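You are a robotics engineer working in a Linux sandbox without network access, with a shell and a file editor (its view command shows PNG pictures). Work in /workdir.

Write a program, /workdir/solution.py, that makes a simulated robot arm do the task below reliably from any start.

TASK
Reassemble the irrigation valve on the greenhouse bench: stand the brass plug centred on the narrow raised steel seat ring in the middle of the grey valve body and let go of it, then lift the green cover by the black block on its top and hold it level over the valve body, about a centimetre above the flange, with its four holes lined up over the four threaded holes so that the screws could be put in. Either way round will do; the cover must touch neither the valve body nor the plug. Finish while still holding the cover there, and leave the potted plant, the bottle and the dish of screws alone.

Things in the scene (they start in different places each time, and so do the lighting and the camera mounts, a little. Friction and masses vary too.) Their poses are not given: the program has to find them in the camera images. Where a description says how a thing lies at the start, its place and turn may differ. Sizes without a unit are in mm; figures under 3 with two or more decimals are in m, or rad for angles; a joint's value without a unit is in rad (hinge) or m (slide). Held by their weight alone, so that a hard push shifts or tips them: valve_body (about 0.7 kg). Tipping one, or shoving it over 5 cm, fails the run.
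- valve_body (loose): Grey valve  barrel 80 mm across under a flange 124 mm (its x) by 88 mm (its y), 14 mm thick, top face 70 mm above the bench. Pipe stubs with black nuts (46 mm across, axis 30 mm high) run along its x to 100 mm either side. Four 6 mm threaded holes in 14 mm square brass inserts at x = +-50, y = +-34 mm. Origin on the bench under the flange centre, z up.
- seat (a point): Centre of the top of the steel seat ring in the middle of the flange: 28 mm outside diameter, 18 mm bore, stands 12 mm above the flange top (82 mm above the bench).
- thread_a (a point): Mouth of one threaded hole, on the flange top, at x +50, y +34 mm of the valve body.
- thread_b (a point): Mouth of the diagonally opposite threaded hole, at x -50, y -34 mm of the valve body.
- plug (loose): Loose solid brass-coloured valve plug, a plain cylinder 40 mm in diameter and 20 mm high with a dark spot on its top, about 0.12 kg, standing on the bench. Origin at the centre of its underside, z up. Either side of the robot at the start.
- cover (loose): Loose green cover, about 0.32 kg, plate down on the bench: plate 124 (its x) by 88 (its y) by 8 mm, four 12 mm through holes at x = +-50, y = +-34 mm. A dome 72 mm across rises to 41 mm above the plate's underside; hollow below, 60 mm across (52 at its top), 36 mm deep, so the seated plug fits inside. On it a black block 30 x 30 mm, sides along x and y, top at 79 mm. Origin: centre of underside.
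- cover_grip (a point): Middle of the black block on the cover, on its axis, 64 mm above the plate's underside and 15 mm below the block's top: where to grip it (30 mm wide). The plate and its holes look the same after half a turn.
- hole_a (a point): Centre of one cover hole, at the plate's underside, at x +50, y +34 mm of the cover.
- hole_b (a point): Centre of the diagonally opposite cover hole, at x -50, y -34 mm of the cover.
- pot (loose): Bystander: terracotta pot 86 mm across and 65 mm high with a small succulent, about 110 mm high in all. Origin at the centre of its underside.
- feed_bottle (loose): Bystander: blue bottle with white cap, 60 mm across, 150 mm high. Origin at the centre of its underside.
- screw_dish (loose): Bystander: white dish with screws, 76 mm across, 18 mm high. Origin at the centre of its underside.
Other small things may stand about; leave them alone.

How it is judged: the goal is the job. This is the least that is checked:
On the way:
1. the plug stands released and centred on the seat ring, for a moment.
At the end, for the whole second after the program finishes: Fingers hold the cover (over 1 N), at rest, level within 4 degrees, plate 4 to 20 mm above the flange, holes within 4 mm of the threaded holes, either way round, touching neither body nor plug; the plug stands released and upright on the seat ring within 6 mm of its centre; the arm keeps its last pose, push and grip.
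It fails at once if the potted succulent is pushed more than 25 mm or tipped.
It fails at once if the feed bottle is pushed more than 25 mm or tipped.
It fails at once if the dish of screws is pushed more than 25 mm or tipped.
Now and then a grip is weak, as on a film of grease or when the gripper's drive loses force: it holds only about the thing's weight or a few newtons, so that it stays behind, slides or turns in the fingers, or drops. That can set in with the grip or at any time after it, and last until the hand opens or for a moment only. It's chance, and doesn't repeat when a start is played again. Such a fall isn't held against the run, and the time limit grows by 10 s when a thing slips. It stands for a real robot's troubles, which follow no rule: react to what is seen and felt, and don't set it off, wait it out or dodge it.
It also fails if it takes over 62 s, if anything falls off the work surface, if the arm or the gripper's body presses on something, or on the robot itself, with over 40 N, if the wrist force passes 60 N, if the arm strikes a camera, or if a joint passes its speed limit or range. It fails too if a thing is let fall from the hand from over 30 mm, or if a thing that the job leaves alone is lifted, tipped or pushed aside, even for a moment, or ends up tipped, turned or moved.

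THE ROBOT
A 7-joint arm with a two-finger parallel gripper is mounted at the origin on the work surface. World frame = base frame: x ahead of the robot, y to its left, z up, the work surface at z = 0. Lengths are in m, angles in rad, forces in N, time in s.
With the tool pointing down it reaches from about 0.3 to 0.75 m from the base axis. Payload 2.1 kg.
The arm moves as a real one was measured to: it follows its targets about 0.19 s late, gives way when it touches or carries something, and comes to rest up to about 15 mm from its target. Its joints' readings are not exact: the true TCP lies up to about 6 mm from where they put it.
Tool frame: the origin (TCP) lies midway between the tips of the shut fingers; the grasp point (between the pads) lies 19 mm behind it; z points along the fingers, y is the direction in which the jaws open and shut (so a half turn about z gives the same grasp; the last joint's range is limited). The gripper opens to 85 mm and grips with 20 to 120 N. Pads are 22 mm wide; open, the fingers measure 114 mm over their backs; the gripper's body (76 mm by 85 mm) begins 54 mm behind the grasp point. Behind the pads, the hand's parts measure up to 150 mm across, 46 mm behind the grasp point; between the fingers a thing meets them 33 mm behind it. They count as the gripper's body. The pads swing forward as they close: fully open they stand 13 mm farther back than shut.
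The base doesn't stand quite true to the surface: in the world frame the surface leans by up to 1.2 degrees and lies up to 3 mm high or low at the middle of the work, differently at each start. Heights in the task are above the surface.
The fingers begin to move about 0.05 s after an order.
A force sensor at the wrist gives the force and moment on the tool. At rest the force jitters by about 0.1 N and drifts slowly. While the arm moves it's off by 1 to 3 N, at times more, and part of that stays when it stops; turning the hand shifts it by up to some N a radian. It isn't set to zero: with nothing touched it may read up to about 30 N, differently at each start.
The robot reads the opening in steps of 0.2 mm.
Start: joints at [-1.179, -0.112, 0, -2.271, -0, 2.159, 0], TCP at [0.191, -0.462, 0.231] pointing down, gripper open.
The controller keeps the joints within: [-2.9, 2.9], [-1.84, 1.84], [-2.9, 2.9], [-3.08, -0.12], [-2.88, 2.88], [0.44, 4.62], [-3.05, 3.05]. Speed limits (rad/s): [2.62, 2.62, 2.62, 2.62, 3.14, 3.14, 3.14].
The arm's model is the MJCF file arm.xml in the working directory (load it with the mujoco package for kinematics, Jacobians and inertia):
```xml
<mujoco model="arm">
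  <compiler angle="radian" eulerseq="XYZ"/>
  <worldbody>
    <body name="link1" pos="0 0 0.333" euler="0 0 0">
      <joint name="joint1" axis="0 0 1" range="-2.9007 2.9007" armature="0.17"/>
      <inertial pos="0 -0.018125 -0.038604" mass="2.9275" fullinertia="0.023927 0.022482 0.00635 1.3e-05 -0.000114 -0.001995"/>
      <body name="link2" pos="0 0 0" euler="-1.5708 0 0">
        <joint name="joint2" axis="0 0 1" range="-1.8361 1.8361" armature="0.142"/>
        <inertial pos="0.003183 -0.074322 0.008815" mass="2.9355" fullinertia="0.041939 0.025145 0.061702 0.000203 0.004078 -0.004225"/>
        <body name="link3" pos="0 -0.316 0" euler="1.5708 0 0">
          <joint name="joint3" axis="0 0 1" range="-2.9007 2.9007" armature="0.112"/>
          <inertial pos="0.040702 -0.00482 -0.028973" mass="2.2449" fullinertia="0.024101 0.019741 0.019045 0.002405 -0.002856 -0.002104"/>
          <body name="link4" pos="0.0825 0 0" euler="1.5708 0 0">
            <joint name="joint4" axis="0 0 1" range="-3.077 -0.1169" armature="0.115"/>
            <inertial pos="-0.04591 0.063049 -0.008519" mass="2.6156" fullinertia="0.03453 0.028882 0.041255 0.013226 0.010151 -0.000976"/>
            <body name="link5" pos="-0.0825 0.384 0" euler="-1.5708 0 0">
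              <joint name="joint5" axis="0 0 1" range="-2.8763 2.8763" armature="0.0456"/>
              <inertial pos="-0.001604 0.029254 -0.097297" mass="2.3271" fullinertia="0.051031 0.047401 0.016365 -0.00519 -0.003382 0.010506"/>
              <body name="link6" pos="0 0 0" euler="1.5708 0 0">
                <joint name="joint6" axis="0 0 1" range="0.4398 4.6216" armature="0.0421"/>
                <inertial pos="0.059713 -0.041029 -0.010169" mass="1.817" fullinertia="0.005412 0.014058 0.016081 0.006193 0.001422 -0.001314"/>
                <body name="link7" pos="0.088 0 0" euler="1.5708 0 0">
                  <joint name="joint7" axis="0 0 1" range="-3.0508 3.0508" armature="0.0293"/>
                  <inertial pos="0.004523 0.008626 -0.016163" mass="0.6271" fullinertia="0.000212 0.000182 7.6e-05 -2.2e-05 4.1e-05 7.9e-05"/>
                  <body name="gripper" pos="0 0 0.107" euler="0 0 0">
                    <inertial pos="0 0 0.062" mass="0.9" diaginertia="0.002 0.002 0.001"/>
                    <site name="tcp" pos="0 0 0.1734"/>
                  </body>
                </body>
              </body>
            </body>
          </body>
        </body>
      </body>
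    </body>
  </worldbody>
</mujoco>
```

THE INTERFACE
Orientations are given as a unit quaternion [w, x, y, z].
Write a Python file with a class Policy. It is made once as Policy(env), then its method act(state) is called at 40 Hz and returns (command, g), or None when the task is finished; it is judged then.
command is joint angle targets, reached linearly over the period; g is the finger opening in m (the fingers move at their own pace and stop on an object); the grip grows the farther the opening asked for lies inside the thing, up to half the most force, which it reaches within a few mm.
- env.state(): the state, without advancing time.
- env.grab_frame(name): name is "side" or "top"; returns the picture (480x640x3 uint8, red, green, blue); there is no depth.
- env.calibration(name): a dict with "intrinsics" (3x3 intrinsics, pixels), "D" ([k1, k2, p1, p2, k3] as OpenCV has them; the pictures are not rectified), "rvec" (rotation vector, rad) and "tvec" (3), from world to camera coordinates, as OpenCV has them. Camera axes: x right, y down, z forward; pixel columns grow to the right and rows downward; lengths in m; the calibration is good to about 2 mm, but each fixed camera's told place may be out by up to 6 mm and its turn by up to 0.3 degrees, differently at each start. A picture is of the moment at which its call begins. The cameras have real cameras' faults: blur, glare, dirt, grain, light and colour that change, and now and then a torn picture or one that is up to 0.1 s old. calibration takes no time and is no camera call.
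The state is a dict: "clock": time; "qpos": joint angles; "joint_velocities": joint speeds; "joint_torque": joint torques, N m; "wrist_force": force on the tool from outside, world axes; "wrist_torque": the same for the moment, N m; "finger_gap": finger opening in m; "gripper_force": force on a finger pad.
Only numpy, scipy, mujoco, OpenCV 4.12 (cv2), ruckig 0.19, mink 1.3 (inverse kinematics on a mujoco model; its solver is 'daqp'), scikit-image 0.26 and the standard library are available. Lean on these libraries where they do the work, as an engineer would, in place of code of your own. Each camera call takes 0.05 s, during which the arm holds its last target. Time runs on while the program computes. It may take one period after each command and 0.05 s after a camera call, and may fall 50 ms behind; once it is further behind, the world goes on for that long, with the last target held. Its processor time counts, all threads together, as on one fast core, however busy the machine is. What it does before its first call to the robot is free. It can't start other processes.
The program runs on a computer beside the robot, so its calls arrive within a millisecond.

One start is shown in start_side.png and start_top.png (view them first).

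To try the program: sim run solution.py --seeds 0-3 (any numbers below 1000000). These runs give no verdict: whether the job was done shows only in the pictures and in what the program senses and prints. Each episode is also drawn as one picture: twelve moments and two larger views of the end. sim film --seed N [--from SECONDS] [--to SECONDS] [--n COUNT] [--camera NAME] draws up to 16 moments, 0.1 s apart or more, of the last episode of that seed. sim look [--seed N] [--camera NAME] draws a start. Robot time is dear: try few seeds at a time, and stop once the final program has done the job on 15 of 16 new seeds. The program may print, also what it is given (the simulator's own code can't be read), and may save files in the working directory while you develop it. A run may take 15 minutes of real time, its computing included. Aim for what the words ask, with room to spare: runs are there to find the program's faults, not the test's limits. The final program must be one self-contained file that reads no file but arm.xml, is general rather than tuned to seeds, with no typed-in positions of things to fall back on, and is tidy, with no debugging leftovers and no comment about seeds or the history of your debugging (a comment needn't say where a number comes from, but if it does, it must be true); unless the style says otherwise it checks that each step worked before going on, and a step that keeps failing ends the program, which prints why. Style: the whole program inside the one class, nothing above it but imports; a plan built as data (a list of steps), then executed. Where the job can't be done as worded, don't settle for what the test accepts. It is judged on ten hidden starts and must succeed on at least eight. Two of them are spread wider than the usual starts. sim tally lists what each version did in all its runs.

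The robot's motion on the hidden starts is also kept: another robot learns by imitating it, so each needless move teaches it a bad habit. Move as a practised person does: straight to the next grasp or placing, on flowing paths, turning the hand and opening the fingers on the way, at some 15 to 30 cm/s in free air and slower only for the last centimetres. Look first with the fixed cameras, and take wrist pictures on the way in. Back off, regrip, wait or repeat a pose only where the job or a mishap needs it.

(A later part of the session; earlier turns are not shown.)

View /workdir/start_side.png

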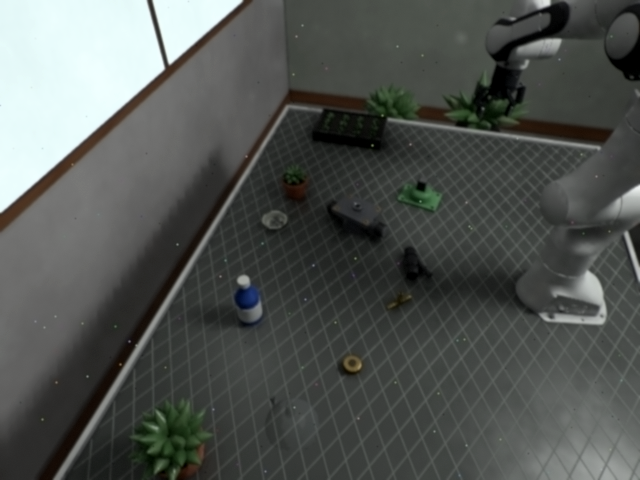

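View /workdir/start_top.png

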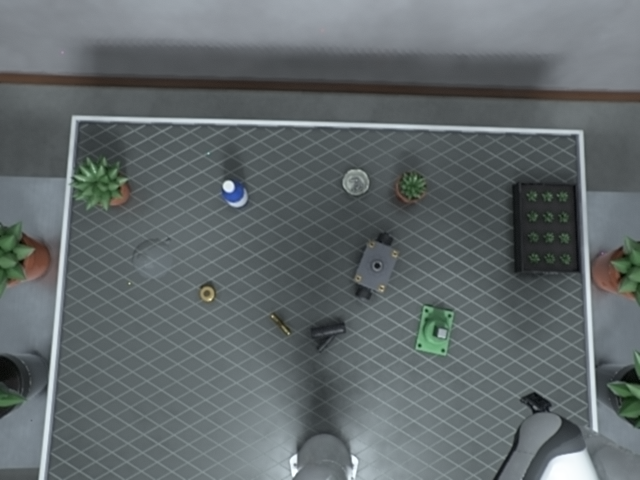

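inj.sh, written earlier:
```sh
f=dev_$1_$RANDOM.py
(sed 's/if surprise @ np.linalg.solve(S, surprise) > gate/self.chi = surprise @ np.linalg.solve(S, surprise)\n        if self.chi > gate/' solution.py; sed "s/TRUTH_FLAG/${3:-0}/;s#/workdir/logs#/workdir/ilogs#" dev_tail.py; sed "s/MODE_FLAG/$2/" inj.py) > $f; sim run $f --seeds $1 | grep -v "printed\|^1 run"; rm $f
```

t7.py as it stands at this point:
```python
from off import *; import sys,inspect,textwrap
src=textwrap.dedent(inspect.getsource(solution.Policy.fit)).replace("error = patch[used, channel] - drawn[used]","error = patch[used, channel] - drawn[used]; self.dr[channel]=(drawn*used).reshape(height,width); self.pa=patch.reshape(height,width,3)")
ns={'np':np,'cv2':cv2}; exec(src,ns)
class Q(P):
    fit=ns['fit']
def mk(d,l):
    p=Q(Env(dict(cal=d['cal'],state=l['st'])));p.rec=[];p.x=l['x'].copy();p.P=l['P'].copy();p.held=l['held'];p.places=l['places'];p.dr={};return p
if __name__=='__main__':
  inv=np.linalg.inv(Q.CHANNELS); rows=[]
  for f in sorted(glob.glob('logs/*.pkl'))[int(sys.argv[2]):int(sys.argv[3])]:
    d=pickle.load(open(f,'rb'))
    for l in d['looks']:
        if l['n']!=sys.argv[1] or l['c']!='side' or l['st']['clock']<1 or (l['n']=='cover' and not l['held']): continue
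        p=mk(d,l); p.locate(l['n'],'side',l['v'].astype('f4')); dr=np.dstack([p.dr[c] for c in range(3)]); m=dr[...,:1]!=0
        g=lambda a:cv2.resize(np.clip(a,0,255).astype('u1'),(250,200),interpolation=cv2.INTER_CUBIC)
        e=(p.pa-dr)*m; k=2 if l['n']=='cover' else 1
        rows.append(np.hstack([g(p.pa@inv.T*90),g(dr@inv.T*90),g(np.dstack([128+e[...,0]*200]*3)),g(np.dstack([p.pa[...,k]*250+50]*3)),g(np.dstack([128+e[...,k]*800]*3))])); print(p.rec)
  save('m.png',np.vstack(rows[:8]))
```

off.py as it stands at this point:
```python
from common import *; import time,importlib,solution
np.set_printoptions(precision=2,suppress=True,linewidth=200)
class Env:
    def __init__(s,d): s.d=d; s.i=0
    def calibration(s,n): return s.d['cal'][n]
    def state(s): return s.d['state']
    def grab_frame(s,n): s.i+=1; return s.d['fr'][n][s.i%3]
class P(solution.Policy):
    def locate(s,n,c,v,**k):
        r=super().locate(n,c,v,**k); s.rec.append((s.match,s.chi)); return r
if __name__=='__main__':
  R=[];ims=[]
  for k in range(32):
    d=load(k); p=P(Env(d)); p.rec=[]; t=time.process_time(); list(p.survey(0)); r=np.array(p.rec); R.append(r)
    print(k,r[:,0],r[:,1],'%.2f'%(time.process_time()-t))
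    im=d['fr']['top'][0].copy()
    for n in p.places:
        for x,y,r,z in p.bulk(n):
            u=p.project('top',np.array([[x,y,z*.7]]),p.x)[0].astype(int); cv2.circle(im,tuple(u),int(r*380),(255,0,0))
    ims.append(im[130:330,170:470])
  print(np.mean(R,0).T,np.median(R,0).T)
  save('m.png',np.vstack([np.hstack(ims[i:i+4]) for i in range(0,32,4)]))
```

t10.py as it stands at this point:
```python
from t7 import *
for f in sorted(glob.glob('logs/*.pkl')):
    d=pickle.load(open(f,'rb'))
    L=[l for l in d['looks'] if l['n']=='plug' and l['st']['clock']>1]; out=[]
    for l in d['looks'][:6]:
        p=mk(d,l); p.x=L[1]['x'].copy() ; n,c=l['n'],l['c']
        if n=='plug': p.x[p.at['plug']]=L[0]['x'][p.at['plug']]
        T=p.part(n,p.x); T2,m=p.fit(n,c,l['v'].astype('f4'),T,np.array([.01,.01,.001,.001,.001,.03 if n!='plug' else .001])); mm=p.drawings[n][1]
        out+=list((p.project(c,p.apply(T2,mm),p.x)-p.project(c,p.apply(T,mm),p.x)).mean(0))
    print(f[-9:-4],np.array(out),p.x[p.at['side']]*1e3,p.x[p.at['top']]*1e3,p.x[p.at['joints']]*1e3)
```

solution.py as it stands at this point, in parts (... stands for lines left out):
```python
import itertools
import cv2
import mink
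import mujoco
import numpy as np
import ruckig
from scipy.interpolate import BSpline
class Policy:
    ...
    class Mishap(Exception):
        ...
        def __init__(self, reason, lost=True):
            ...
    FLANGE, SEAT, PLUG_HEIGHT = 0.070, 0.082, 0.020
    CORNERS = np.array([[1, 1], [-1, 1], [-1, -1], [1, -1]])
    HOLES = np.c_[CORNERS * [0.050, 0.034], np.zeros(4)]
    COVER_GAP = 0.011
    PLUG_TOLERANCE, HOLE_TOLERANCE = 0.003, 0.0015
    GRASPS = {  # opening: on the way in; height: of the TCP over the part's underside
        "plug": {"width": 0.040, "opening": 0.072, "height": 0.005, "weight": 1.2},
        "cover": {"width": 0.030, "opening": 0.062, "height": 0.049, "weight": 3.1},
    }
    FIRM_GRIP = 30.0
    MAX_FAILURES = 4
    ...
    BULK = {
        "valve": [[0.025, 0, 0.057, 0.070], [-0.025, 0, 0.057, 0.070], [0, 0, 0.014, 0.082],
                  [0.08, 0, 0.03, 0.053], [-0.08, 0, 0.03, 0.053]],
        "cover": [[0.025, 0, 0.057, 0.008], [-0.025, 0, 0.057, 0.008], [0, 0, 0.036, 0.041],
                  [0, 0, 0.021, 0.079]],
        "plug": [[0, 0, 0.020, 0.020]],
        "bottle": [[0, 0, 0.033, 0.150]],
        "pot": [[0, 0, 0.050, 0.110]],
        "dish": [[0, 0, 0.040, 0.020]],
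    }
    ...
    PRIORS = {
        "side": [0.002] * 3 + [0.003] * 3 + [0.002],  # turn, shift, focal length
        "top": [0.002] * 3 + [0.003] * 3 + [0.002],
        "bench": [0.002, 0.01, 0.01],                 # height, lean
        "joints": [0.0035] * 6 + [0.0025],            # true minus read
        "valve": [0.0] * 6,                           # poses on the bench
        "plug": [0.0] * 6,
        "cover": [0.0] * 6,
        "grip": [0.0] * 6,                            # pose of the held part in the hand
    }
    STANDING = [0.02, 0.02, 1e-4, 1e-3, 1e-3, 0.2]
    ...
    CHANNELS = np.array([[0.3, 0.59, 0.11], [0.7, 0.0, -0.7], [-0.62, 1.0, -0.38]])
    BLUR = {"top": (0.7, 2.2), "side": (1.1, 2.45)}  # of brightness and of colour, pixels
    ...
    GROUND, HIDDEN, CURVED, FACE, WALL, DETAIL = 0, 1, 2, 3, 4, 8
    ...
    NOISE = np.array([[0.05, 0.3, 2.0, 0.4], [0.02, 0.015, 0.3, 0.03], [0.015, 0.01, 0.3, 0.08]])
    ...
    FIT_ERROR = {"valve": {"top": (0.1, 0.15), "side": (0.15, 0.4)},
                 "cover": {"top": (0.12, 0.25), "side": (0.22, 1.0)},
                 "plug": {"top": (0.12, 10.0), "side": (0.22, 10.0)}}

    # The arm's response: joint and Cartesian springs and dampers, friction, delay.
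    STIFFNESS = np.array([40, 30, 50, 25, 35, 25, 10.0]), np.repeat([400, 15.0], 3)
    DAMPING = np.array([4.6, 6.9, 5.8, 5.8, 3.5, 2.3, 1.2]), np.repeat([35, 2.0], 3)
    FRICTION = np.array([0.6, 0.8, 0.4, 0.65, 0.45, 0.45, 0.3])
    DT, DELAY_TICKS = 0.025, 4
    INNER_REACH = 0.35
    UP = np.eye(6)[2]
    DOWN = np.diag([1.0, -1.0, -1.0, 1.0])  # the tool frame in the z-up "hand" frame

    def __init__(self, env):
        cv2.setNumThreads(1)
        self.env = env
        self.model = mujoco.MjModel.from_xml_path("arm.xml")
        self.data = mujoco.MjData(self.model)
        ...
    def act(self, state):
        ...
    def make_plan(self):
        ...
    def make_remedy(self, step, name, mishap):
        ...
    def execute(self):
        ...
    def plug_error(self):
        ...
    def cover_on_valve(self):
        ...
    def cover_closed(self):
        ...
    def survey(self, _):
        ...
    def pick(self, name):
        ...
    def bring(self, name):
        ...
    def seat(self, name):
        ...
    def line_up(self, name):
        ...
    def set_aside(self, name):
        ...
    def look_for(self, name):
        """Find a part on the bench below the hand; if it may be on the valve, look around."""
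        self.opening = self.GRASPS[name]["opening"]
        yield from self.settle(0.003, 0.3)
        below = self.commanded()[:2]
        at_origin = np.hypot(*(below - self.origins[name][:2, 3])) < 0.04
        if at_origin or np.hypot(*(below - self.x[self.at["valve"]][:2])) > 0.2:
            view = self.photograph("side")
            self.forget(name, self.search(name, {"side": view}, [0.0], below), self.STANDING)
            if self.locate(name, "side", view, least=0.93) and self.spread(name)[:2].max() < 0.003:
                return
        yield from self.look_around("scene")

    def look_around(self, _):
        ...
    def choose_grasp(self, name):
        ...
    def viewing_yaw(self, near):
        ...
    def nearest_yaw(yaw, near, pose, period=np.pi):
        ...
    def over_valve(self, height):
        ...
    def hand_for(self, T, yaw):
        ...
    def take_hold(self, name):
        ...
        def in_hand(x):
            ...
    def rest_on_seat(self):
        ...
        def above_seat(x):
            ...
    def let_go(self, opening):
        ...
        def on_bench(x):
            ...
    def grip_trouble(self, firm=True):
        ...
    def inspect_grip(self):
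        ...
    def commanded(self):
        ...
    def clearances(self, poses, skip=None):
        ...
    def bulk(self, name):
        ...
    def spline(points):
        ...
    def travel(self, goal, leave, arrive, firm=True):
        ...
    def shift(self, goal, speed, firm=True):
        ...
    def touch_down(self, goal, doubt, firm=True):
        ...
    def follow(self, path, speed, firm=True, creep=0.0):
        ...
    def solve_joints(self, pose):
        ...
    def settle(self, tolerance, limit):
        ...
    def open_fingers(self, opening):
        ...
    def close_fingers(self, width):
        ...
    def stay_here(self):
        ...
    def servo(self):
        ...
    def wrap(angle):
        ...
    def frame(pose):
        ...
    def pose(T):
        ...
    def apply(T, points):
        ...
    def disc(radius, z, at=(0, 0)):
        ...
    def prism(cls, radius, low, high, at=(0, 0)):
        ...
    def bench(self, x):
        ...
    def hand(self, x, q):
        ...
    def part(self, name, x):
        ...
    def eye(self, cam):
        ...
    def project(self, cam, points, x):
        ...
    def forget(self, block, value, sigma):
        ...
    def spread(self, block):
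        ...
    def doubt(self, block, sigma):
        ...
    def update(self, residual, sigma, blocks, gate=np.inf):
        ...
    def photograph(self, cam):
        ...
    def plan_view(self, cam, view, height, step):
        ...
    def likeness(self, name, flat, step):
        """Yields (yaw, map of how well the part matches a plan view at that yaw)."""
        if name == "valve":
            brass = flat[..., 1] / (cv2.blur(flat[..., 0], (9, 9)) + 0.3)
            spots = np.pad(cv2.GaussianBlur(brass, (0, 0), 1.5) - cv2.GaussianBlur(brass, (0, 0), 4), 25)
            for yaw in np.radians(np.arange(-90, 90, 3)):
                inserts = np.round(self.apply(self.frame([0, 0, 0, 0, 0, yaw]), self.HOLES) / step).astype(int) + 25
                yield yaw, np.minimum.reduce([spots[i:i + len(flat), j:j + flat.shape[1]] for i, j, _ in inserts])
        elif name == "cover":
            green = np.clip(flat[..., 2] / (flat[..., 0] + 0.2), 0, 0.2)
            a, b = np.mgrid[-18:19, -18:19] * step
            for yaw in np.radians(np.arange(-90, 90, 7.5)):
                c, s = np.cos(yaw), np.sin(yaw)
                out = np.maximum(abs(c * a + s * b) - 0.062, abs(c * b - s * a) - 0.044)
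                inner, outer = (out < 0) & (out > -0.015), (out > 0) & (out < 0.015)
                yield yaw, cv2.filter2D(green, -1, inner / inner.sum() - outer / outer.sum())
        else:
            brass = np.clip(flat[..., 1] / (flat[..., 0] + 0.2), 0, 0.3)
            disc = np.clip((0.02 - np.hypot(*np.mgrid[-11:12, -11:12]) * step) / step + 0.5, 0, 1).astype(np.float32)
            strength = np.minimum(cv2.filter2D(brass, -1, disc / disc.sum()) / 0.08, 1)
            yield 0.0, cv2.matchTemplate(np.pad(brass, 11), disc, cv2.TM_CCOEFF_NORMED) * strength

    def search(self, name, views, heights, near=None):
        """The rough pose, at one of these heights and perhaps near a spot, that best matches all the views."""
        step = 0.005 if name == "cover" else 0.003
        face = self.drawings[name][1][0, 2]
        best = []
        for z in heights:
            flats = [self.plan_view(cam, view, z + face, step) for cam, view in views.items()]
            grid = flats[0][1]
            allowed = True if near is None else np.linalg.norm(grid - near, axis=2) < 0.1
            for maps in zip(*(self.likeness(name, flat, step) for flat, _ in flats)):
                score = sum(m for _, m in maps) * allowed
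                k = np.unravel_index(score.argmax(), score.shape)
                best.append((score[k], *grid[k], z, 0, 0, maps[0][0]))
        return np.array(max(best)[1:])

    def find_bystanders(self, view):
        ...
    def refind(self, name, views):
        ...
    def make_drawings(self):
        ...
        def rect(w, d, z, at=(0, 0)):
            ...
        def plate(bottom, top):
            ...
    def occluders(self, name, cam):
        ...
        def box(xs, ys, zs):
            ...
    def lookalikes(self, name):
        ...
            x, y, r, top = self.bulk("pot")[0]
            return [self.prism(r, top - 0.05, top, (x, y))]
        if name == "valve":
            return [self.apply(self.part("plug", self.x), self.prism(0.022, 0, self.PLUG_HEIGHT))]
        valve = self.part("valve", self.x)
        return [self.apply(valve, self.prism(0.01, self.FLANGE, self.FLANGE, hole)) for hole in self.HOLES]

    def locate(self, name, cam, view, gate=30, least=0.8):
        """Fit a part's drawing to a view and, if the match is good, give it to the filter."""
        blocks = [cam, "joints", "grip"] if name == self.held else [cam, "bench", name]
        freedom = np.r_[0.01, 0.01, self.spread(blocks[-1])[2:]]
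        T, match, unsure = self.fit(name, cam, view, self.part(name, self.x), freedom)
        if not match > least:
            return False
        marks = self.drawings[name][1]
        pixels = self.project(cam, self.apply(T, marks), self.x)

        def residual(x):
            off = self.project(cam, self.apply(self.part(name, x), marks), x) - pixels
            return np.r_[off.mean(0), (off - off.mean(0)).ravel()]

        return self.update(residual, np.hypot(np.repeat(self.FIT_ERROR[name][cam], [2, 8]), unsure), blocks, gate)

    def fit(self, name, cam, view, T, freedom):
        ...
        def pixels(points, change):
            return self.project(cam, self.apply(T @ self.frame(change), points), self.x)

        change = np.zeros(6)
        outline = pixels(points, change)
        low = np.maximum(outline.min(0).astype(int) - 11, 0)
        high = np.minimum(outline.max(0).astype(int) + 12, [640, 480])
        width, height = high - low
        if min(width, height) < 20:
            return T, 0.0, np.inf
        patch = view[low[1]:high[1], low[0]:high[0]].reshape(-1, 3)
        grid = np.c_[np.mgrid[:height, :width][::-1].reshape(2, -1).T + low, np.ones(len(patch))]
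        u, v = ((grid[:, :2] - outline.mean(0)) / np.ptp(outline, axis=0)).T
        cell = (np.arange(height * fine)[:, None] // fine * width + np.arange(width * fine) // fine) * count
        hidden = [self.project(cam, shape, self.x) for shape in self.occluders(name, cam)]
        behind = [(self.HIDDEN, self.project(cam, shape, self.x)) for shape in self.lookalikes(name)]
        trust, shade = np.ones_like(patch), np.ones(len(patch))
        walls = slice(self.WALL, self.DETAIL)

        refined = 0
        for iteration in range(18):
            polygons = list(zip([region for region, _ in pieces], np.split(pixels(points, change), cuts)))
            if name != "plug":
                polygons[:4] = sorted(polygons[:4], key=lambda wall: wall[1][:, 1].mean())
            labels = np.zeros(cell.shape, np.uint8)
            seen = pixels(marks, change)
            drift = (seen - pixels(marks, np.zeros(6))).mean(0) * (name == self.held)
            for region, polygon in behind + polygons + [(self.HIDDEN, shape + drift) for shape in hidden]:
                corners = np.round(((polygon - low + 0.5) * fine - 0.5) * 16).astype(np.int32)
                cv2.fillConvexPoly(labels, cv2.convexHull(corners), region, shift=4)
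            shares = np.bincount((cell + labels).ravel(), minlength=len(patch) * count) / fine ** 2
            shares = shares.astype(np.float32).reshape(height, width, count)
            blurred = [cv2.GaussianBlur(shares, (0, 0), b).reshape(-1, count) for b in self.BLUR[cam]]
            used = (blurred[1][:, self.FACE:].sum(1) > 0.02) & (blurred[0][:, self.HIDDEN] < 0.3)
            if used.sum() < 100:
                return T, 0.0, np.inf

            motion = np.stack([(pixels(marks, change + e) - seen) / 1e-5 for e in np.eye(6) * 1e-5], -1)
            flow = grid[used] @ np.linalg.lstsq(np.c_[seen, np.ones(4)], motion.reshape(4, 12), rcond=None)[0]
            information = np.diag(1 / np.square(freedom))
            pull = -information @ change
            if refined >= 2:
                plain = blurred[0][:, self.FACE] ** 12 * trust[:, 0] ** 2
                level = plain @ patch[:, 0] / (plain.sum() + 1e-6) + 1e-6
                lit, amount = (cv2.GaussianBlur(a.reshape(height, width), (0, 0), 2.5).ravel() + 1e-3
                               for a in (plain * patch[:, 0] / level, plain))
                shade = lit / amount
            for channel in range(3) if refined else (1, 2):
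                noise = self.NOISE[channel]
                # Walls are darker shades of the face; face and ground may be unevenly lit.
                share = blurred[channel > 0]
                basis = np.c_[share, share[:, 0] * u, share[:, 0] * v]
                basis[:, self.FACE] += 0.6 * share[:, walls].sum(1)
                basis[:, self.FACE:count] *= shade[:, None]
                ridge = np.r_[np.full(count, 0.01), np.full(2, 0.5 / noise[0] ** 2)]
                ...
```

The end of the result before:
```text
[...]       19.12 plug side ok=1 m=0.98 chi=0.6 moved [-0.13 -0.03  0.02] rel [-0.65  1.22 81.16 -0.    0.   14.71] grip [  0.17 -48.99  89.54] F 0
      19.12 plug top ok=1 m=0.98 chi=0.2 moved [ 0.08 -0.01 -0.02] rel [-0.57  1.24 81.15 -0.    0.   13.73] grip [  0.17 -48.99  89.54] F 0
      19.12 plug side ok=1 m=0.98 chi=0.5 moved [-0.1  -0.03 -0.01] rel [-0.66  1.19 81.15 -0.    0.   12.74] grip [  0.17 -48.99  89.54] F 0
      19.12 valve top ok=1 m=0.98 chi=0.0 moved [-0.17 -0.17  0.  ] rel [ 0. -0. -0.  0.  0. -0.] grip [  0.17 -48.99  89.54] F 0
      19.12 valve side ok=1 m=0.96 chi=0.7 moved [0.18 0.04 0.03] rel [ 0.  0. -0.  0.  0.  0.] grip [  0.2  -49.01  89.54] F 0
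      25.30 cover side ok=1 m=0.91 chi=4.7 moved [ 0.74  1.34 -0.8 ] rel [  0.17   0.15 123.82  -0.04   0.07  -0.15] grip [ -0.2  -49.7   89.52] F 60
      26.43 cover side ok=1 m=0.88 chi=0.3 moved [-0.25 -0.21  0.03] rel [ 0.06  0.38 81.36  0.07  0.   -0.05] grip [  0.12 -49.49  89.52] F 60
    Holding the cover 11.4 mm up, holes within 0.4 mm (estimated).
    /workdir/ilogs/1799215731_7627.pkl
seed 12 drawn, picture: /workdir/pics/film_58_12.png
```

```bash
cd /workdir; sed -i "s#glob.glob('logs/\*.pkl'))\[int#glob.glob(sys.argv[4]+'/*.pkl'))[int#; s#s.rec.append((s.match,s.chi))#s.rec.append((getattr(s,'match',0),getattr(s,'chi',0)))#" t7.py off.py; python t7.py cover 0 2 ilogs
```

View /workdir/m.png

```text
[(0, 0)]
[(0, 0)]
[(0, 0)]
[(0, 0)]
```

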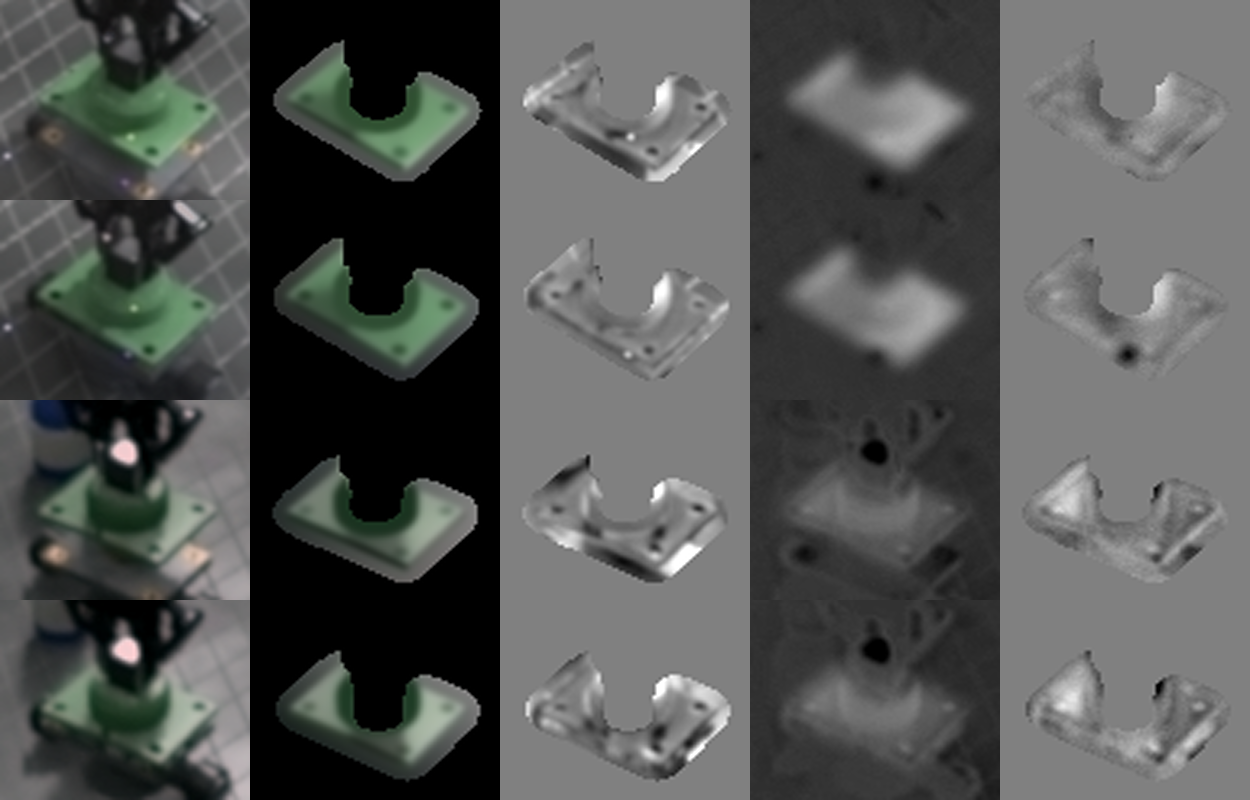

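```bash
cd /workdir; python - <<'E'
s=open('solution.py').read()
def rep(a,b):
    global s
    assert s.count(a)==1,(s.count(a),a); s=s.replace(a,b)
i=s.index('        below = self.commanded()[:2]'); j=s.index('        yield from self.look_around("scene")')
s=s[:i]+'''        below, pose = self.commanded()[:2], self.x[self.at[name]]
        stayed = abs(pose[2]) < 0.015 and np.hypot(*(below - pose[:2])) < 0.03
        if stayed or np.hypot(*(below - self.x[self.at["valve"]][:2])) > 0.2:
            view = self.photograph("side")
            pose = pose * [1, 1, 0, 0, 0, 1] if stayed else self.search(name, {"side": view}, [0.0], below)
            self.forget(name, pose, self.STANDING)
            if self.locate(name, "side", view, least=0.93) and self.spread(name)[:2].max() < 0.006:
                return
'''+s[j:]
rep("gate=30, least=0.8","gate=30, least=0.7")
open('solution.py','w').write(s)
E
cat > t18.py <<'E'
from off import *
for n,step in(('valve',.003),('cover',.005),('plug',.003)):
  o=[]
  for k in range(32):
    p=P(Env(load(k))); v=p.photograph('top'); f,g=p.plan_view('top',v,p.drawings[n][1][0,2],step); S=np.max([m for _,m in p.likeness(n,f,step)],0)
    i=np.unravel_index(S.argmax(),S.shape); b=S[i]; S[np.linalg.norm(g-g[i],axis=2)<(.04 if n!='cover' else .08)]=0; o.append(S.max()/b)
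  print(n,np.array(o))
E
python t18.py
bash inj.sh 13 "('plug','mid',.25)" & sleep 1; bash inj.sh 14 "('cover','mid',.3)" >o2 & sleep 1; bash inj.sh 15 "('cover','lift',.9)" > o3; wait; cat o2 o3
```

```text
valve [0.24 0.39 0.09 0.06 0.09 0.09 0.07 0.11 0.1  0.08 0.06 0.09 0.04 0.11 0.17 0.07 0.08 0.11 0.12 0.05 0.11 0.05 0.06 0.05 0.08 0.07 0.11 0.12 0.06 0.08 0.12 0.12]
cover [0.34 0.43 0.38 0.4  0.41 0.36 0.34 0.43 0.38 0.39 0.36 0.38 0.38 0.34 0.34 0.36 0.44 0.36 0.45 0.38 0.41 0.35 0.38 0.36 0.41 0.34 0.4  0.39 0.34 0.37 0.37 0.36]
plug [0.7  0.75 0.92 0.75 0.78 0.95 0.73 0.75 0.79 0.73 0.86 0.59 0.83 0.76 0.78 0.83 0.81 0.73 0.62 0.79 0.8  0.86 0.8  0.96 0.75 0.79 0.74 0.81 0.64 0.79 0.66 0.98]
seed 13: ran (27.9 s, 0.95 s of it while the program computed)
  peaks (forces smoothed over 0.04 s; joint_speed as a share of its limit): {'wrist_N': 5.74, 'joint_speed': 0.29}
    INJECT ('plug', 'mid', 0.25) 6.73
    7.5 s: bring plug: it slipped out of the fingers
      11.11 cover top ok=1 m=0.99 chi=0.6 moved [ 2.78 -8.26 -0.07] rel [  80.88 -258.45   -0.      0.      0.      5.66] grip [ 0.46 -3.9  -0.  ] F 0
      11.11 cover side ok=1 m=0.99 chi=0.4 moved [-0.15  0.06 -0.08] rel [  80.75 -258.5    -0.01    0.      0.      5.66] grip [ 0.44 -3.75 -0.  ] F 0
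      11.11 plug top ok=1 m=1.00 chi=0.1 moved [ 1.91 -4.55 -0.02] rel [-81.37 191.54   0.     0.     0.    13.26] grip [ 0.34 -3.72 -0.  ] F 0
      11.11 plug side ok=1 m=0.99 chi=0.1 moved [-0.08 -0.04  0.01] rel [-81.42 191.5    0.01   0.     0.    13.32] grip [ 0.33 -3.71 -0.  ] F 0
      11.11 valve top ok=1 m=0.98 chi=0.0 moved [-0.1  -0.01  0.  ] rel [ 0.  0.  0.  0.  0. -0.] grip [ 0.33 -3.71 -0.  ] F 0
      11.11 valve side ok=1 m=0.95 chi=0.5 moved [ 0.1   0.05 -0.  ] rel [ 0.  0. -0.  0.  0.  0.] grip [ 0.32 -3.66 -0.  ] F 0
      17.98 plug side ok=1 m=1.00 chi=1.6 moved [-1.12 -0.51 -1.08] rel [ -0.66   1.05  98.51   0.22   0.15 -56.06] grip [ 0.67 -4.01  0.  ] F 60
      contact at 81.9
      18.96 plug side ok=1 m=0.99 chi=0.4 moved [ 0.15  0.23 -0.09] rel [ -0.01   0.28  81.92  -0.01  -0.16 -56.11] grip [ 0.6  -3.99  0.  ] F 0
      24.61 cover side ok=1 m=0.99 chi=0.7 moved [-0.54 -0.57 -0.07] rel [ -2.3   -0.06 124.47  -0.1   -0.03   0.15] grip [  1.77 -48.39  89.55] F 60
      26.38 cover side ok=1 m=0.99 chi=0.8 moved [-0.2  -0.05 -0.07] rel [-0.25 -0.83 81.03 -0.15 -0.01  0.09] grip [  2.07 -48.41  89.56] F 60
    Holding the cover 11.0 mm up, holes within 1.0 mm (estimated).
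    /workdir/ilogs/1799215793_10176.pkl
seed 13 drawn, picture: /workdir/pics/film_59_13.png
seed 14: ran (30.81 s, 1.06 s of it while the program computed)
  peaks (forces smoothed over 0.04 s; joint_speed as a share of its limit): {'wrist_N': 8.47, 'joint_speed': 0.4}
      6.42 plug side ok=1 m=0.99 chi=4.0 moved [-0.91  2.4  -0.89] rel [  -0.13    5.2    99.21    0.36    0.1  -102.68] grip [ 1.34 -3.13 -0.  ] F 60
      contact at 82.3
      7.37 plug side ok=1 m=0.98 chi=0.3 moved [ 0.36 -0.25  0.03] rel [   0.56   -1.33   82.09    0.17   -0.2  -102.68] grip [ 1.4  -3.28 -0.  ] F 0
    INJECT ('cover', 'mid', 0.3) 12.62
    13.0 s: bring cover: it slipped out of the fingers
      16.87 cover top ok=1 m=0.97 chi=0.5 moved [ 3.09 -8.67  0.03] rel [-101.76  121.22   -0.01   -0.     -0.    -81.86] grip [ -0.38 -49.01   0.  ] F 0
      16.87 cover side ok=1 m=0.97 chi=3.9 moved [-0.46  0.25  0.04] rel [-102.08  121.45   -0.02   -0.     -0.    -81.89] grip [ -0.4 -48.8   0. ] F 0
      16.87 plug top ok=1 m=1.00 chi=0.0 moved [ 3.22 -2.04  0.71] rel [  2.85  -1.33  70.68  -0.    -0.   -20.5 ] grip [ -0.42 -48.77   0.  ] F 0
      16.87 plug side ok=1 m=0.98 chi=0.9 moved [-1.97  1.05 11.84] rel [  1.48   0.37  82.52  -0.    -0.   -21.7 ] grip [ -0.38 -48.82   0.  ] F 0
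      16.87 plug top ok=1 m=1.00 chi=0.0 moved [ 0.05  0.03 -0.01] rel [  1.54   0.38  82.51  -0.    -0.   -21.64] grip [ -0.38 -48.82   0.  ] F 0
      16.87 plug side ok=1 m=0.98 chi=0.6 moved [-0.07 -0.02  0.11] rel [  1.49   0.4   82.62  -0.    -0.   -22.89] grip [ -0.36 -48.86   0.  ] F 0
      16.87 plug top ok=1 m=1.00 chi=0.0 moved [-0.01 -0.03 -0.01] rel [  1.47   0.37  82.61  -0.    -0.   -22.86] grip [ -0.36 -48.86   0.  ] F 0
      16.87 plug side ok=1 m=0.98 chi=0.6 moved [-0.01 -0.02 -0.07] rel [  1.47   0.36  82.54  -0.    -0.   -24.11] grip [ -0.35 -48.87   0.  ] F 0
      16.87 valve top ok=1 m=0.97 chi=0.0 moved [0.08 0.05 0.  ] rel [ 0.  0. -0.  0. -0. -0.] grip [ -0.35 -48.87   0.  ] F 0
      16.87 valve side ok=1 m=0.92 chi=0.8 moved [ 0.19 -0.25  0.15] rel [ 0.  0.  0. -0.  0.  0.] grip [ -0.   -49.03   0.  ] F 0
    22.0 s: bring cover: the grip has gone weak
    22.9 s: set_aside cover: it slipped out of the fingers
      23.21 cover side ok=1 m=0.96 chi=0.5 moved [  3.2  -12.43   0.03] rel [-101.19  122.47   -0.02   -0.     -0.    -82.51] grip [  0.48 -48.34   0.  ] F 0
      28.11 cover side ok=1 m=0.98 chi=1.4 moved [ 2.    2.12 -0.2 ] rel [  3.56   1.43 123.88   0.03  -0.     0.  ] grip [  2.09 -48.66  -0.03] F 60
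      29.31 cover side ok=1 m=0.98 chi=1.1 moved [-0.19  0.03 -0.13] rel [-0.02 -0.15 81.16  0.1  -0.09 -0.11] grip [  2.03 -48.64  -0.07] F 60
    Holding the cover 11.2 mm up, holes within 0.3 mm (estimated).
    /workdir/ilogs/1799215814_10189.pkl
seed 14 drawn, picture: /workdir/pics/film_60_14.png
seed 15: ran (30.98 s, 0.33 s of it while the program computed)
  peaks (forces smoothed over 0.04 s; joint_speed as a share of its limit): {'wrist_N': 10.89, 'joint_speed': 0.31}
      5.49 plug side ok=1 m=1.00 chi=0.5 moved [-0.87 -1.09  0.06] rel [ -1.29  -2.86  99.21  -0.09   0.23 -44.86] grip [-0.05 -3.76  0.  ] F 60
      contact at 82.7
      6.62 plug side ok=1 m=0.99 chi=0.4 moved [ 0.28 -0.3   0.01] rel [  1.37  -0.02  82.12   0.01  -0.16 -44.66] grip [ 0.16 -4.14  0.  ] F 0
    INJECT ('cover', 'lift', 0.9) 9.69
    9.9 s: bring cover: the grip has gone weak
      11.42 cover side ok=1 m=0.97 chi=0.0 moved [-0.32 -1.71 -0.02] rel [-146.54  212.96    0.01    0.      0.    -29.02] grip [ -1.23 -48.65   0.  ] F 0
    14.9 s: bring cover: it has turned in the fingers
      18.92 cover side ok=1 m=0.97 chi=0.0 moved [-0.95 -0.76 -0.02] rel [-147.81  212.92    0.01    0.      0.    -29.05] grip [ -0.68 -49.48  -0.  ] F 0
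    22.2 s: bring cover: it has turned in the fingers
      26.22 cover side ok=1 m=0.98 chi=0.0 moved [-1.17 -0.38 -0.01] rel [-148.25  213.1     0.01    0.      0.    -29.08] grip [ -0.43 -49.15  -0.  ] F 0
    29.5 s: bring cover: it has turned in the fingers
    Giving up: 'bring cover' keeps failing.
    /workdir/ilogs/1799215802_10203.pkl
seed 15 drawn, picture: /workdir/pics/film_61_15.png
```

```bash
cd /workdir; cat > t19.py <<'E'
from t7 import *
d=pickle.load(open('ilogs/1799215802_10203.pkl','rb')); inv=np.linalg.inv(Q.CHANNELS); rows=[]
c,v,st=d['photos'][-1]; l=dict(d['looks'][-1],x=d['x'],st=st,held='cover')
for fr in([.01,.01,.002,.06,.06,.03],[.01,.01,.002,.005,.005,.005]):
    p=mk(d,l); T0=p.part('cover',p.x); T,m,u=p.fit('cover','side',v.astype('f4'),T0,fr); print(m,u,(T-T0)[:3,3]*1e3,cv2.Rodrigues(T[:3,:3]@T0[:3,:3].T)[0].ravel()*57)
    dr=np.dstack([p.dr[c] for c in range(3)]); g=lambda a:cv2.resize(np.clip(a,0,255).astype('u1'),(320,260),interpolation=cv2.INTER_CUBIC); e=(p.pa-dr)*(dr[...,:1]!=0)
    rows.append(np.hstack([g(p.pa@inv.T*90),g(dr@inv.T*90),g(np.dstack([128+e[...,0]*200]*3)),g(np.dstack([p.pa[...,2]*250+50]*3)),g(np.dstack([128+e[...,2]*800]*3))]))
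r=[]
for k in (2,5,23,31,21):
    p=P(Env(load(k))); v=p.photograph('top'); f,g=p.plan_view('top',v,.02,.003); S=np.max([m for _,m in p.likeness('plug',f,.003)],0); col=[]
    for j in range(2):
        i=np.unravel_index(S.argmax(),S.shape); print(k,S[i],g[i]); S[np.linalg.norm(g-g[i],axis=2)<.04]=0
        col.append(cv2.resize(np.clip(np.pad(f,((20,20),(20,20),(0,0)))[i[0]:i[0]+40,i[1]:i[1]+40]@inv.T*90,0,255).astype('u1'),(320,320),interpolation=cv2.INTER_CUBIC))
    r.append(np.vstack(col))
save('m.png',np.vstack(rows+[np.hstack(r)]))
E
python t19.py
```

View /workdir/m.png

```text
0.9799818513763883 0.10398959461901128 [ 1.36  5.49 -1.1 ] [-5.67  0.34 -2.84]
0.9745243765167856 0.10134147989870658 [ 2.03  6.47 -0.11] [-0.47 -0.32 -0.39]
2 0.7644827 [0.54 0.36]
2 0.7061326 [0.57 0.01]
5 0.8531902 [ 0.36 -0.26]
5 0.8134777 [0.75 0.32]
23 0.7842821 [0.6  0.31]
23 0.7491827 [ 0.49 -0.07]
31 0.831497 [0.4  0.21]
31 0.8129683 [0.69 0.02]
21 0.7517801 [ 0.59 -0.24]
21 0.64674497 [0.38 0.13]
```

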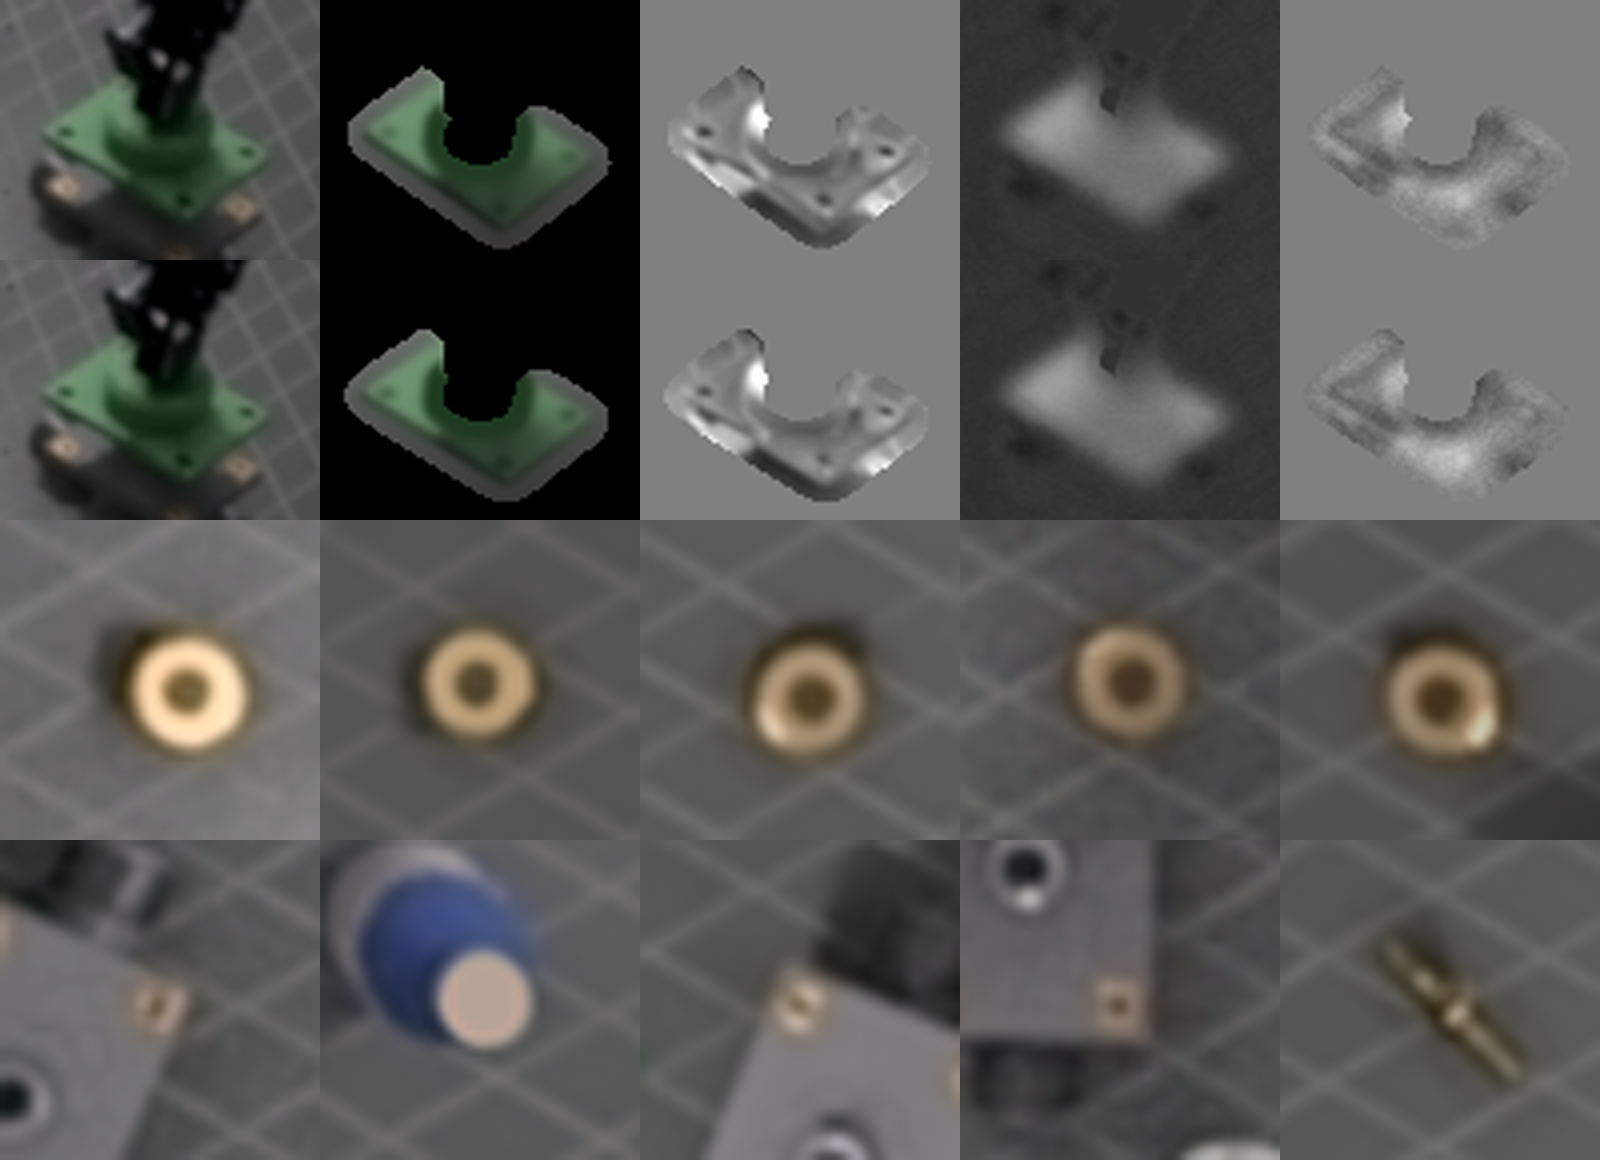

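```bash
cd /workdir; python - <<'E'
s=open('solution.py').read()
def rep(a,b):
    global s
    assert s.count(a)==1,(s.count(a),a); s=s.replace(a,b)
i=s.index('            brass = np.clip(flat[..., 1]'); j=s.index('    def search')
s=s[:i]+'''            brass = np.clip(flat[..., 1] / (flat[..., 0] + 0.2), 0, 0.3)
            r = np.hypot(*np.mgrid[-11:12, -11:12]).astype(np.float32) * step
            disc, spot = (np.clip((radius - r) / step + 0.5, 0, 1) for radius in (0.02, 0.009))
            strength = np.minimum(cv2.filter2D(brass, -1, disc / disc.sum()) / 0.15, 1)
            shape = sum(cv2.matchTemplate(np.pad(image, 11), template, cv2.TM_CCOEFF_NORMED)
                        for image, template in ((brass, disc), (flat[..., 0], disc - spot)))
            yield 0.0, shape * strength

'''+s[j:]
rep('''                basis = np.c_[share, share[:, 0] * u, share[:, 0] * v]
                basis[:, self.FACE] += 0.6 * share[:, walls].sum(1)
''','''                face = share[:, self.FACE] + 0.6 * share[:, walls].sum(1)
                basis = np.c_[share, share[:, 0] * u, share[:, 0] * v, face * (1 - shade) * (channel > 0) * self.TWO]
                basis[:, self.FACE] = face
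''')
rep("np.full(2, 0.5 / noise[0] ** 2)]","np.full(2, 0.5 / noise[0] ** 2), 0.01]")
rep("    UP = np.eye","    TWO=1\n    UP = np.eye")
open('solution.py','w').write(s)
E
python t18.py | tail -1
cat > t20.py <<'E'
from t7 import *
S=[]
for f in sorted(glob.glob('logs/*.pkl')+glob.glob('ilogs/*.pkl')):
    d=pickle.load(open(f,'rb')); L=[l for l in d['looks'] if l['held']=='cover']; tr=d['truth']
    if not L:
        if '10203' not in f: continue
        c,v,st=d['photos'][-1]; L=[dict(d['looks'][-1],x=d['x'],st=st,held='cover',v=v)]
    for l in L:
        p=mk(d,l); T=None
        if 'cover' in tr:
            p.x=L[-1]['x']; t=tr['cover']; T=p.part('valve',p.x)@p.frame([t[0],t[1],.07+t[2],0,0,t[5]]); T[:3,3]+=(p.hand(p.x,l['st']['qpos'])-p.hand(p.x,tr['state']['qpos']))[:3,3]
            T=p.project('side',p.apply(T,np.array([[0,0,.008]])),p.x)[0]
        S.append((dict(cal=d['cal']),l,T))
def ev(name,mod=lambda p:0,show=False):
    E=[]
    for d,l,u in S:
        p=mk(d,l); mod(p); T0=p.part('cover',p.x); v=l['v'].astype('f4'); c=lambda T:p.project('side',p.apply(T,np.array([[0,0,.008]])),p.x)[0]
        T,m,_=p.fit('cover','side',v,T0,[.01,.01,.002,.06,.06,.03]); T2,m,_=p.fit('cover','side',v,T0,[.01,.01,.002,.005,.005,.005])
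        E.append(np.r_[cv2.Rodrigues(T[:3,:3]@T0[:3,:3].T)[0].ravel()*57,c(T2)-(u if u is not None else np.nan),c(T2)-c(T0),m])
    E=np.array(E)
    if show: print(E)
    print('%-12s'%name,'mean',np.nanmean(E[:,:5],0),'rms',np.sqrt(np.nanmean(E[:,:5]**2,0)),'maxtilt %.1f'%np.hypot(E[:,0],E[:,1]).max(),'minm %.2f'%E[:,-1].min())
def hole(z,r):
    def f(p):
        for k in range(4): p.drawings['cover'][0][5+k]=(8,p.disc(r,z,p.HOLES[k]))
    return f
def nz(k,v):
    def f(p): p.NOISE=p.NOISE.copy(); p.NOISE[k]=v
    return f
def both(*fs): return lambda p:[f(p) for f in fs]
if __name__=='__main__':
  ev('old',lambda p:setattr(p,'TWO',0)); ev('two',show=True)
  ev('r5',hole(.008,.005)); ev('r4',hole(.008,.004)); ev('lum.03',nz((0,0),.03)); ev('lum.08',nz((0,0),.08)); ev('chr.03',nz((slice(1,3),0),.03));ev('chr.008',nz((2,0),.008)); ev('nobrass',nz((1,0),1)); ev('bg.6',nz((0,1),.6)); ev('bg.15',nz((0,1),.15));ev('curv',nz((2,3),.2))
  ev('blurL.9',lambda p:setattr(p,'BLUR',{'side':(.9,2.45)}));ev('blurC2.1',lambda p:setattr(p,'BLUR',{'side':(1.1,2.1)}))
E
OMP_NUM_THREADS=1 python t20.py
```

```text
plug [0.23 0.34 0.29 0.35 0.47 0.47 0.23 0.35 0.48 0.48 0.38 0.21 0.37 0.2  0.31 0.27 0.38 0.36 0.39 0.27 0.36 0.35 0.41 0.39 0.29 0.27 0.46 0.33 0.19 0.25 0.22 0.38]
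old          mean [-1.01 -0.18  0.12  0.02  0.15] rms [1.72 1.43 1.06 0.21 0.25] maxtilt 5.7 minm 0.87
[[-0.83  1.32  0.19   nan   nan  0.6   0.6   0.99]
 [-0.05  0.23  1.75   nan   nan  0.03 -0.14  0.98]
 [-1.71  0.24 -0.37   nan   nan  0.04  0.79  0.93]
 [ 0.6  -1.34  1.07   nan   nan  0.28 -0.35  0.91]
 [-2.93  1.35 -0.3    nan   nan  0.29  0.14  0.99]
 [-0.74  0.32  0.31   nan   nan  0.05  0.13  0.99]
 [-3.15  0.41 -1.68   nan   nan -1.48  1.21  0.98]
 [-0.84 -1.4  -0.02   nan   nan -1.25  0.52  0.98]
 [-1.67 -2.47 -0.37   nan   nan -0.12 -0.06  0.97]
 [-0.43 -0.12  1.18 -0.34  0.37 -0.73  2.15  1.  ]
 [-0.11  0.25  0.62 -0.4   0.25 -0.12  0.38  1.  ]
 [-0.77  1.15 -0.14  0.11  0.29  0.01  0.84  1.  ]
 [-0.69  0.16  0.21  0.11  0.01  0.16 -0.09  1.  ]
 [ 0.28 -2.89  0.27 -0.14  0.71  0.08  0.82  0.99]
 [ 1.46 -1.55  1.07  0.17  0.5   0.28  0.06  0.98]
 [-0.72  0.57 -0.    0.38  0.1  -0.28  0.15  1.  ]
 [-1.29  0.25  0.04  0.44 -0.03  0.04 -0.08  0.99]
 [-1.76  0.07 -0.43 -0.13 -0.1  -1.05  0.45  0.99]
 [ 1.3  -0.12  1.45  0.07 -0.28  0.07 -0.29  0.97]
 [-0.3   0.67  0.26  0.08  0.06 -1.13 -0.35  0.99]
 [-2.27  0.9  -1.24 -0.09 -0.12 -0.18 -0.31  0.98]
 [-0.91 -0.06  1.43  0.19  0.18  0.11 -0.07  0.98]
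 [-1.82 -0.91  1.13  0.18  0.01  0.11 -0.25  0.97]
 [-0.83 -0.62  0.24 -0.2   0.06 -0.91  1.29  0.98]
 [ 0.02 -1.76  1.23 -0.02 -0.03 -0.08  0.41  0.99]
 [-1.03  0.77 -0.01 -0.1   0.33 -1.51  0.2   0.99]
 [-0.6  -1.74  1.38 -0.17  0.1  -0.28 -0.32  0.98]]
two          mean [-0.81 -0.24  0.34  0.01  0.13] rms [1.34 1.15 0.89 0.22 0.27] maxtilt 3.2 minm 0.91
r5           mean [-0.75 -0.21  0.34  0.02  0.11] rms [1.27 1.13 0.83 0.22 0.25] maxtilt 3.2 minm 0.91
r4           mean [-0.74 -0.17  0.29  0.02  0.09] rms [1.27 1.11 0.81 0.22 0.24] maxtilt 3.3 minm 0.91
lum.03       mean [-0.66 -0.28  0.48  0.02  0.15] rms [1.23 1.11 0.91 0.23 0.33] maxtilt 3.0 minm 0.91
lum.08       mean [-0.93 -0.22  0.26 -0.01  0.12] rms [1.52 1.21 0.95 0.24 0.25] maxtilt 3.5 minm 0.91
chr.03       mean [-0.65 -0.19  0.37  0.06  0.08] rms [1.24 0.96 0.82 0.24 0.25] maxtilt 2.7 minm 0.91
chr.008      mean [-0.88 -0.18  0.24 -0.03  0.17] rms [1.53 1.25 1.02 0.23 0.32] maxtilt 3.6 minm 0.91
nobrass      mean [-0.75 -0.22  0.32 -0.    0.13] rms [1.37 1.14 0.87 0.23 0.27] maxtilt 3.4 minm 0.91
bg.6         mean [-0.78 -0.34  0.39  0.01  0.12] rms [1.27 1.26 0.92 0.21 0.28] maxtilt 3.2 minm 0.91
bg.15        mean [-0.88 -0.16  0.33 -0.01  0.14] rms [1.45 1.11 0.88 0.26 0.26] maxtilt 3.3 minm 0.91
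curv         mean [-0.74 -0.21  0.32 -0.01  0.14] rms [1.3  1.11 0.87 0.23 0.28] maxtilt 3.3 minm 0.91
blurL.9      mean [-0.66 -0.15  0.26  0.03  0.09] rms [1.2  1.1  0.85 0.22 0.25] maxtilt 3.2 minm 0.91
blurC2.1     mean [-0.81 -0.13  0.23 -0.02  0.25] rms [1.36 1.17 1.06 0.23 0.35] maxtilt 3.3 minm 0.90
```

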